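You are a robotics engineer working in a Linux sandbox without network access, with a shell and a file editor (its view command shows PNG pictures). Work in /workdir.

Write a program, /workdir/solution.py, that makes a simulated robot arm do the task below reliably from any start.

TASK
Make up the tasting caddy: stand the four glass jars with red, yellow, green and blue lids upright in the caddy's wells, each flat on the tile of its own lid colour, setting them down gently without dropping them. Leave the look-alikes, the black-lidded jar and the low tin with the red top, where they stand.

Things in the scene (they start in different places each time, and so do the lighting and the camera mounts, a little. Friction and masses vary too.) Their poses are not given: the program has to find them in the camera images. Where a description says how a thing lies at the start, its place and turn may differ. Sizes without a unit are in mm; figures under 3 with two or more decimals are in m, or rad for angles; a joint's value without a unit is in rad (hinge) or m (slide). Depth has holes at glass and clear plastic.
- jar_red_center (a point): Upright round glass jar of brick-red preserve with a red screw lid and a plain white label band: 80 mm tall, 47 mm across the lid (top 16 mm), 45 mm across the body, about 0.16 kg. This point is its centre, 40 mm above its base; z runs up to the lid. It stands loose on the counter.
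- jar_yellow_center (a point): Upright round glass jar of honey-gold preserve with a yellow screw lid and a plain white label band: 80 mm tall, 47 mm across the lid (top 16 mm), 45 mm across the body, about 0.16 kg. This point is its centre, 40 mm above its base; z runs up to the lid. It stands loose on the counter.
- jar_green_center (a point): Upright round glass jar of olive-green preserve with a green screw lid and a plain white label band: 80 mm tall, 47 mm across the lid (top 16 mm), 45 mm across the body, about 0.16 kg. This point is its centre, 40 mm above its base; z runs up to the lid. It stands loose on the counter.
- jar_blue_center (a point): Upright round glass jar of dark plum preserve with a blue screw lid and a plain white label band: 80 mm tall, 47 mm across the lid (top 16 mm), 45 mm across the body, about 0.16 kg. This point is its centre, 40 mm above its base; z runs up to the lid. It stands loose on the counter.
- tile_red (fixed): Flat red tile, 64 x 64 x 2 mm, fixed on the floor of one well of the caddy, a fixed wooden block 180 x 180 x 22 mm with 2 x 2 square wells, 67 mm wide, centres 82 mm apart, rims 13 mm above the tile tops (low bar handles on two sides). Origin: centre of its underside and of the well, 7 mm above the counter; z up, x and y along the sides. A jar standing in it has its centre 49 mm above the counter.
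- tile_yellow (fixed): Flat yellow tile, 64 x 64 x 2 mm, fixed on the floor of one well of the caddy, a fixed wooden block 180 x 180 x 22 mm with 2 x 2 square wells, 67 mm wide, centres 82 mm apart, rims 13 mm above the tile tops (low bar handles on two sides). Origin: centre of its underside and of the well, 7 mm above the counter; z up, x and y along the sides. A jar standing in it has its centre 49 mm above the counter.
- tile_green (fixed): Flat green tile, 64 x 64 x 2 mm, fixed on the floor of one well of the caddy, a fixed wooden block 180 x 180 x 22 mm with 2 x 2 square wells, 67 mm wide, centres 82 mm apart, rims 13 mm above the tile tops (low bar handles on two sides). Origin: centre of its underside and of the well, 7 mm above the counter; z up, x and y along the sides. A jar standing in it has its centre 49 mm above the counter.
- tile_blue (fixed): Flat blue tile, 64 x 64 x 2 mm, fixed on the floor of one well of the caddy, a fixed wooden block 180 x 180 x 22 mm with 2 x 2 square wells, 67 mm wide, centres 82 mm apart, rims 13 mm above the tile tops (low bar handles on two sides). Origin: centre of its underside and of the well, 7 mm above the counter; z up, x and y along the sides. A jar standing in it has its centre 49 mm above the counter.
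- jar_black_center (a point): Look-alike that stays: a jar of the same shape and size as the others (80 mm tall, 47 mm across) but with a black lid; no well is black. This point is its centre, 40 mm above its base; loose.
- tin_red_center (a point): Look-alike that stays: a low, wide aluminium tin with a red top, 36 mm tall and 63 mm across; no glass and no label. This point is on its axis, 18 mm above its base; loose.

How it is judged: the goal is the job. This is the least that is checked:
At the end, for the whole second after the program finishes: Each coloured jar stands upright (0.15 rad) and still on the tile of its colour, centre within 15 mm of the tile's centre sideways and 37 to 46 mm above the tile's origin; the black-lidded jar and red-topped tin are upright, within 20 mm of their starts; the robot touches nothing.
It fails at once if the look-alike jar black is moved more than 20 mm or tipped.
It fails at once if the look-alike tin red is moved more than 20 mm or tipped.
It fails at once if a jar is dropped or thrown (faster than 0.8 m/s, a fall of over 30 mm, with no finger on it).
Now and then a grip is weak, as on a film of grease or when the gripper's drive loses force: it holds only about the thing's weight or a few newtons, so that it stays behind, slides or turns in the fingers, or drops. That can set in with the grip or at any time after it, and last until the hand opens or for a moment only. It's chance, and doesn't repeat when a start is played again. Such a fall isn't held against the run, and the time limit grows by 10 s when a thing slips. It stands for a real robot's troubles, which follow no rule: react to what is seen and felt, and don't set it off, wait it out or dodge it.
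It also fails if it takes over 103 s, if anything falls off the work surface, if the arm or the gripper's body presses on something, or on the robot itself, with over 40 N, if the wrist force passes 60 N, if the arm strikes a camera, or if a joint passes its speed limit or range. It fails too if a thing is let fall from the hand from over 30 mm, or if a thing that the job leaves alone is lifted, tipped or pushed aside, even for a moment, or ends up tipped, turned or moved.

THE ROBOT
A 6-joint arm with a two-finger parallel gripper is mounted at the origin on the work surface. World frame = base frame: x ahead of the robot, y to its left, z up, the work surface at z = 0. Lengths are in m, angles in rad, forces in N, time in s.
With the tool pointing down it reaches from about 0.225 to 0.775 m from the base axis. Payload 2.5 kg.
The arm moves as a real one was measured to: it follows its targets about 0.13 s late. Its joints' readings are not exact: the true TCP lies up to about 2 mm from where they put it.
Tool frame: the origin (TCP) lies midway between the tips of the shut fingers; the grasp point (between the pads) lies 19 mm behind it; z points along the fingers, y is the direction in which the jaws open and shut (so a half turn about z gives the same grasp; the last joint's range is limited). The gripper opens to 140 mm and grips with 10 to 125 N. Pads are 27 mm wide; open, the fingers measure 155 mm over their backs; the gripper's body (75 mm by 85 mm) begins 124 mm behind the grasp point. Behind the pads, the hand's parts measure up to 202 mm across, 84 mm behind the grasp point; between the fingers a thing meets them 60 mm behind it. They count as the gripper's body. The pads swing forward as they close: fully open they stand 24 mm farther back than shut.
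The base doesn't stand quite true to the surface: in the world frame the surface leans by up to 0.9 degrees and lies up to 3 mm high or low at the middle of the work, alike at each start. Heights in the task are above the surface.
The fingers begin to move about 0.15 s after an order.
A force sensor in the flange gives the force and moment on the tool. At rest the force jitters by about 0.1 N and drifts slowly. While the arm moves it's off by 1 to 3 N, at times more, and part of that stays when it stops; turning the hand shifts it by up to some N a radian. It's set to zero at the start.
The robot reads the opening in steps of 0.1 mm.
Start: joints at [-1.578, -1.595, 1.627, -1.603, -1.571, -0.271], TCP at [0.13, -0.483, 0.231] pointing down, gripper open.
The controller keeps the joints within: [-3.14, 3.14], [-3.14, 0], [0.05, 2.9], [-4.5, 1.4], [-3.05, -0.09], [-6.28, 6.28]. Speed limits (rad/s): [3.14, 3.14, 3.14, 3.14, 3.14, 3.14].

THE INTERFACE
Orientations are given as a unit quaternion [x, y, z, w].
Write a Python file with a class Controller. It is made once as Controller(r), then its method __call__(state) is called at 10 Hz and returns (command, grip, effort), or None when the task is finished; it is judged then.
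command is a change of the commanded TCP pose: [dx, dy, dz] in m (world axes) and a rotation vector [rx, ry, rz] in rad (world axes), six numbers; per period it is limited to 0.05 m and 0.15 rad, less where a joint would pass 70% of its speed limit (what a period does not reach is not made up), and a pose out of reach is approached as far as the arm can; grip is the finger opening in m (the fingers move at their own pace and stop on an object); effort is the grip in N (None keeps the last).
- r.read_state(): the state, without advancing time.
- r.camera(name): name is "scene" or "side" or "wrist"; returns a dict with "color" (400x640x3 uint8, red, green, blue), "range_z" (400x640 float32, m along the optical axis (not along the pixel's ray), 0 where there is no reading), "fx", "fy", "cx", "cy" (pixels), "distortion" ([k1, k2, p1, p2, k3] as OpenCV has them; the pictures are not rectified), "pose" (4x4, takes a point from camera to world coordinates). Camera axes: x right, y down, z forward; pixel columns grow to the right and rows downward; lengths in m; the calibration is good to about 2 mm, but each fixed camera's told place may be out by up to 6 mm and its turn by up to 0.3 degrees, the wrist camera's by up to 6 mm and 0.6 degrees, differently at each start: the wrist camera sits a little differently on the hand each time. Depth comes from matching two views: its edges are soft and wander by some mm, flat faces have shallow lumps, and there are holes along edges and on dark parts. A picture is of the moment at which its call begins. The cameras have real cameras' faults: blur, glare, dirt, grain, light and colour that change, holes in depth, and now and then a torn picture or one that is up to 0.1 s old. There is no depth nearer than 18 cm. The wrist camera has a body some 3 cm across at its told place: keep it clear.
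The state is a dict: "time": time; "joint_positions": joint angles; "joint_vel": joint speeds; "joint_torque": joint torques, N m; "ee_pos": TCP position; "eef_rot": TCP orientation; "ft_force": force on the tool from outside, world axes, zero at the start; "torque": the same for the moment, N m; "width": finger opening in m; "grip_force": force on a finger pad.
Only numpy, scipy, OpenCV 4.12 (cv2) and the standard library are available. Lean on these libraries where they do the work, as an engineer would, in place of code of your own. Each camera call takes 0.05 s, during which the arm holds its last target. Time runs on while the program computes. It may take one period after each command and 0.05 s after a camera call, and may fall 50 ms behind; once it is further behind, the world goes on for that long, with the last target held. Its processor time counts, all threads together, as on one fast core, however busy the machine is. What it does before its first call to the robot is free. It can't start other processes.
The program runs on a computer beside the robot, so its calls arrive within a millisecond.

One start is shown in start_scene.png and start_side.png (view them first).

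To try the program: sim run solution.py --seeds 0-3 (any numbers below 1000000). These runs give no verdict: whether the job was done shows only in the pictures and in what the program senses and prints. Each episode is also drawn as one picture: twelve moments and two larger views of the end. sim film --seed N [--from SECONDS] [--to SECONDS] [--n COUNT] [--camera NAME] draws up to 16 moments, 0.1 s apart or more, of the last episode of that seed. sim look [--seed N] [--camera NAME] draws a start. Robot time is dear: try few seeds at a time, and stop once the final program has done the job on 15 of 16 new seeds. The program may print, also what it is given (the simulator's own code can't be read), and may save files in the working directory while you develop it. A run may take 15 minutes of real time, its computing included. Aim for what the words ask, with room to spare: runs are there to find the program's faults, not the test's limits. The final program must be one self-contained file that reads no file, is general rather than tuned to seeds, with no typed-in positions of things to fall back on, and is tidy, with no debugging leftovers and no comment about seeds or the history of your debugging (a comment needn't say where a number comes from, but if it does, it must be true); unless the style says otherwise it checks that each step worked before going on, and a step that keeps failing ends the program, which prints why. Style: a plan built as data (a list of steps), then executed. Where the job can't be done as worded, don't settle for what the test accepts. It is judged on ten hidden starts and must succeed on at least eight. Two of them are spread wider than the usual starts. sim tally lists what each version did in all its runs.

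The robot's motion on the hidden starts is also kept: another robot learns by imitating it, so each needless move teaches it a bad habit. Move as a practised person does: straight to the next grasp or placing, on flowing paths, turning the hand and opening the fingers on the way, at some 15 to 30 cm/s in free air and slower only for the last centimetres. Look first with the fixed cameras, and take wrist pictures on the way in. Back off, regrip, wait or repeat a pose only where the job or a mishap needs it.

View /workdir/start_scene.png

View /workdir/start_side.png

```bash
cd /workdir; ls -la; sim --help; sim run --help; sim look --help; sim film --help; nproc; python3 -c "import cv2,scipy,numpy;print(cv2.__version__,scipy.__version__,numpy.__version__)"; python3 -c "import matplotlib"
```

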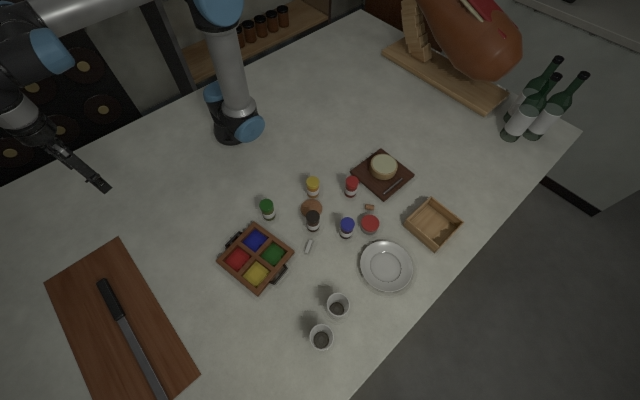

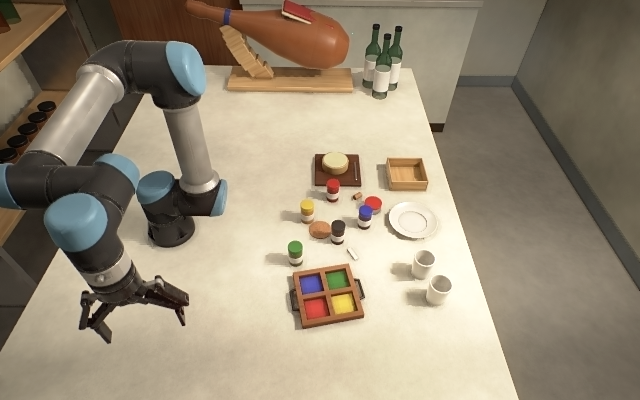

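```text
total 576
drwxr-xr-x  3 agent agent   4096 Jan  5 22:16 .
drwxr-xr-x 23 root  root    4096 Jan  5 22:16 ..
drwxr-xr-x  2 agent agent   4096 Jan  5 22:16 pics
-rw-r--r--  1 agent agent 267155 Jan  1  1970 start_scene.png
-rw-r--r--  1 agent agent 303172 Jan  1  1970 start_side.png
usage: sim [-h] {run,look,film,tally} ...

positional arguments:
  {run,look,film,tally}

options:
  -h, --help            show this help message and exit
usage: sim run [-h] [--seeds SEEDS] [--film] program

positional arguments:
  program

options:
  -h, --help     show this help message and exit
  --seeds SEEDS
  --film
usage: sim look [-h] [--seed SEED] [--camera CAMERA]

options:
  -h, --help       show this help message and exit
  --seed SEED
  --camera CAMERA
usage: sim film [-h] [--seed SEED] [--from START] [--to STOP] [--n N]
                [--camera CAMERA]

options:
  -h, --help       show this help message and exit
  --seed SEED
  --from START
  --to STOP
  --n N
  --camera CAMERA
4
4.12.0 1.16.1 2.3.5
Traceback (most recent call last):
  File "<string>", line 1, in <module>
    import matplotlib
ModuleNotFoundError: No module named 'matplotlib'
```

```bash
cd /workdir; mkdir -p data; cat > grab.py <<'E'
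import numpy as np, pickle, time, os
class Controller:
    def __init__(s,r): s.r=r
    def __call__(s,st):
        d={'state':st}
        for n in ['scene','side','wrist']:
            d[n]=[s.r.camera(n) for _ in range(3 if n!='wrist' else 1)]
        tag='%08d'%(int(d['scene'][0]['color'].sum())%10**8)
        pickle.dump(d,open('/workdir/data/g_%s.pkl'%tag,'wb'))
        print(tag)
        return None
E
time sim run grab.py --seeds 0-7; ls data pics
```

```text
seed 0: ran (1.65 s)
  peaks (forces smoothed over 0.04 s; joint_speed as a share of its limit): {'wrist_N': 0.03, 'joint_speed': 0.0}
  printed:
    78682804
seed 1: ran (1.65 s)
  peaks (forces smoothed over 0.04 s; joint_speed as a share of its limit): {'wrist_N': 0.03, 'joint_speed': 0.0}
  printed:
    58751819
seed 2: ran (1.65 s)
  peaks (forces smoothed over 0.04 s; joint_speed as a share of its limit): {'wrist_N': 0.03, 'joint_speed': 0.0}
  printed:
    65556022
seed 3: ran (1.65 s)
  peaks (forces smoothed over 0.04 s; joint_speed as a share of its limit): {'wrist_N': 0.03, 'joint_speed': 0.0}
  printed:
    73729382
seed 4: ran (1.65 s)
  peaks (forces smoothed over 0.04 s; joint_speed as a share of its limit): {'wrist_N': 0.03, 'joint_speed': 0.0}
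  printed:
    55350174
seed 5: ran (1.65 s)
  peaks (forces smoothed over 0.04 s; joint_speed as a share of its limit): {'wrist_N': 0.03, 'joint_speed': 0.0}
  printed:
    60510871
seed 6: ran (1.65 s)
  peaks (forces smoothed over 0.04 s; joint_speed as a share of its limit): {'wrist_N': 0.03, 'joint_speed': 0.0}
  printed:
    77575845
seed 7: ran (1.65 s)
  peaks (forces smoothed over 0.04 s; joint_speed as a share of its limit): {'wrist_N': 0.03, 'joint_speed': 0.0}
  printed:
    35029064
8 run
data:
g_35029064.pkl
g_55350174.pkl
g_58751819.pkl
g_60510871.pkl
g_65556022.pkl
g_73729382.pkl
g_77575845.pkl
g_78682804.pkl

pics:

real	0m21.321s
user	0m0.031s
sys	0m0.004s
```

```bash
cd /workdir; i=0; for t in 78682804 58751819 65556022 73729382 55350174 60510871 77575845 35029064; do mv data/g_$t.pkl data/s$i.pkl; i=$((i+1)); done
cat > v.py <<'E'
import pickle,numpy as np,cv2
np.set_printoptions(precision=4,suppress=True)
D=[pickle.load(open(f'data/s{i}.pkl','rb')) for i in range(8)]
print(D[0]['state'])
for d in D[:2]:
  for n in ['scene','side','wrist']:
    print(n,{k:v for k,v in d[n][0].items() if k not in('color','range_z')})
for n in ['scene','side']:
  ims=[d[n][0]['color'][:,:,::-1] for d in D]+[D[0]['wrist'][0]['color'][:,:,::-1]]
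  cv2.imwrite(f'{n}.png',np.vstack([np.hstack(ims[i:i+3]) for i in (0,3,6)]))
E
python3 v.py
```

View /workdir/scene.png

View /workdir/side.png

```text
{'time': 0.0, 'joint_positions': array([-1.5783, -1.5945,  1.6272, -1.6035, -1.5708, -0.2713]), 'joint_vel': array([ 0.0005, -0.0005, -0.0018,  0.0003, -0.0015,  0.    ]), 'joint_torque': array([ -0.1906, -22.1091, -23.7247,  -2.6792,  -0.0077,   0.0107]), 'ee_pos': array([ 0.1304, -0.4827,  0.2312]), 'eef_rot': array([ 0.794, -0.608, -0.   , -0.   ]), 'ft_force': array([0., 0., 0.]), 'torque': array([-0.    , -0.0005,  0.0003]), 'grip_force': 0.0, 'width': 0.14006}
scene {'fx': 291.7277777777778, 'fy': 291.7277777777778, 'cx': 318.5, 'cy': 200.09444444444443, 'distortion': array([0., 0., 0., 0., 0.]), 'pose': array([[ 0.6776,  0.6319, -0.3762,  0.904 ],
       [ 0.7353, -0.5747,  0.3592, -0.3387],
       [ 0.0108, -0.52  , -0.8541,  0.9563],
       [ 0.    ,  0.    ,  0.    ,  1.    ]])}
side {'fx': 397.3, 'fy': 397.3, 'cx': 322.7, 'cy': 207.2, 'distortion': array([0.0292, 0.    , 0.    , 0.    , 0.    ]), 'pose': array([[ 0.9988, -0.03  ,  0.0376,  0.4707],
       [-0.0477, -0.7179,  0.6945, -0.8947],
       [ 0.0062, -0.6955, -0.7185,  1.0141],
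       [ 0.    ,  0.    ,  0.    ,  1.    ]])}
wrist {'fx': 360.3333333333333, 'fy': 360.1666666666667, 'cx': 320.3333333333333, 'cy': 199.83333333333334, 'distortion': array([-0.028 ,  0.0185,  0.    ,  0.    ,  0.    ]), 'pose': array([[-0.9652, -0.2562, -0.0524,  0.1335],
       [-0.2615,  0.9457,  0.1931, -0.5505],
       [ 0.0001,  0.2001, -0.9798,  0.4544],
       [ 0.    ,  0.    ,  0.    ,  1.    ]])}
scene {'fx': 291.7277777777778, 'fy': 291.7277777777778, 'cx': 318.5, 'cy': 200.09444444444443, 'distortion': array([0., 0., 0., 0., 0.]), 'pose': array([[ 0.7004,  0.602 , -0.3835,  0.9068],
       [ 0.7136, -0.579 ,  0.3944, -0.3597],
       [ 0.0154, -0.5499, -0.8351,  0.9177],
       [ 0.    ,  0.    ,  0.    ,  1.    ]])}
side {'fx': 397.3, 'fy': 397.3, 'cx': 322.7, 'cy': 207.2, 'distortion': array([0.0292, 0.    , 0.    , 0.    , 0.    ]), 'pose': array([[ 0.9971, -0.0667,  0.0368,  0.4703],
       [-0.0737, -0.7228,  0.6872, -0.8806],
       [-0.0192, -0.6879, -0.7256,  1.0287],
       [ 0.    ,  0.    ,  0.    ,  1.    ]])}
wrist {'fx': 360.3333333333333, 'fy': 360.1666666666667, 'cx': 320.3333333333333, 'cy': 199.83333333333334, 'distortion': array([-0.028 ,  0.0185,  0.    ,  0.    ,  0.    ]), 'pose': array([[-0.9652, -0.2562, -0.0524,  0.1335],
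       [-0.2615,  0.9457,  0.1931, -0.5505],
       [ 0.0001,  0.2001, -0.9798,  0.4544],
       [ 0.    ,  0.    ,  0.    ,  1.    ]])}
```

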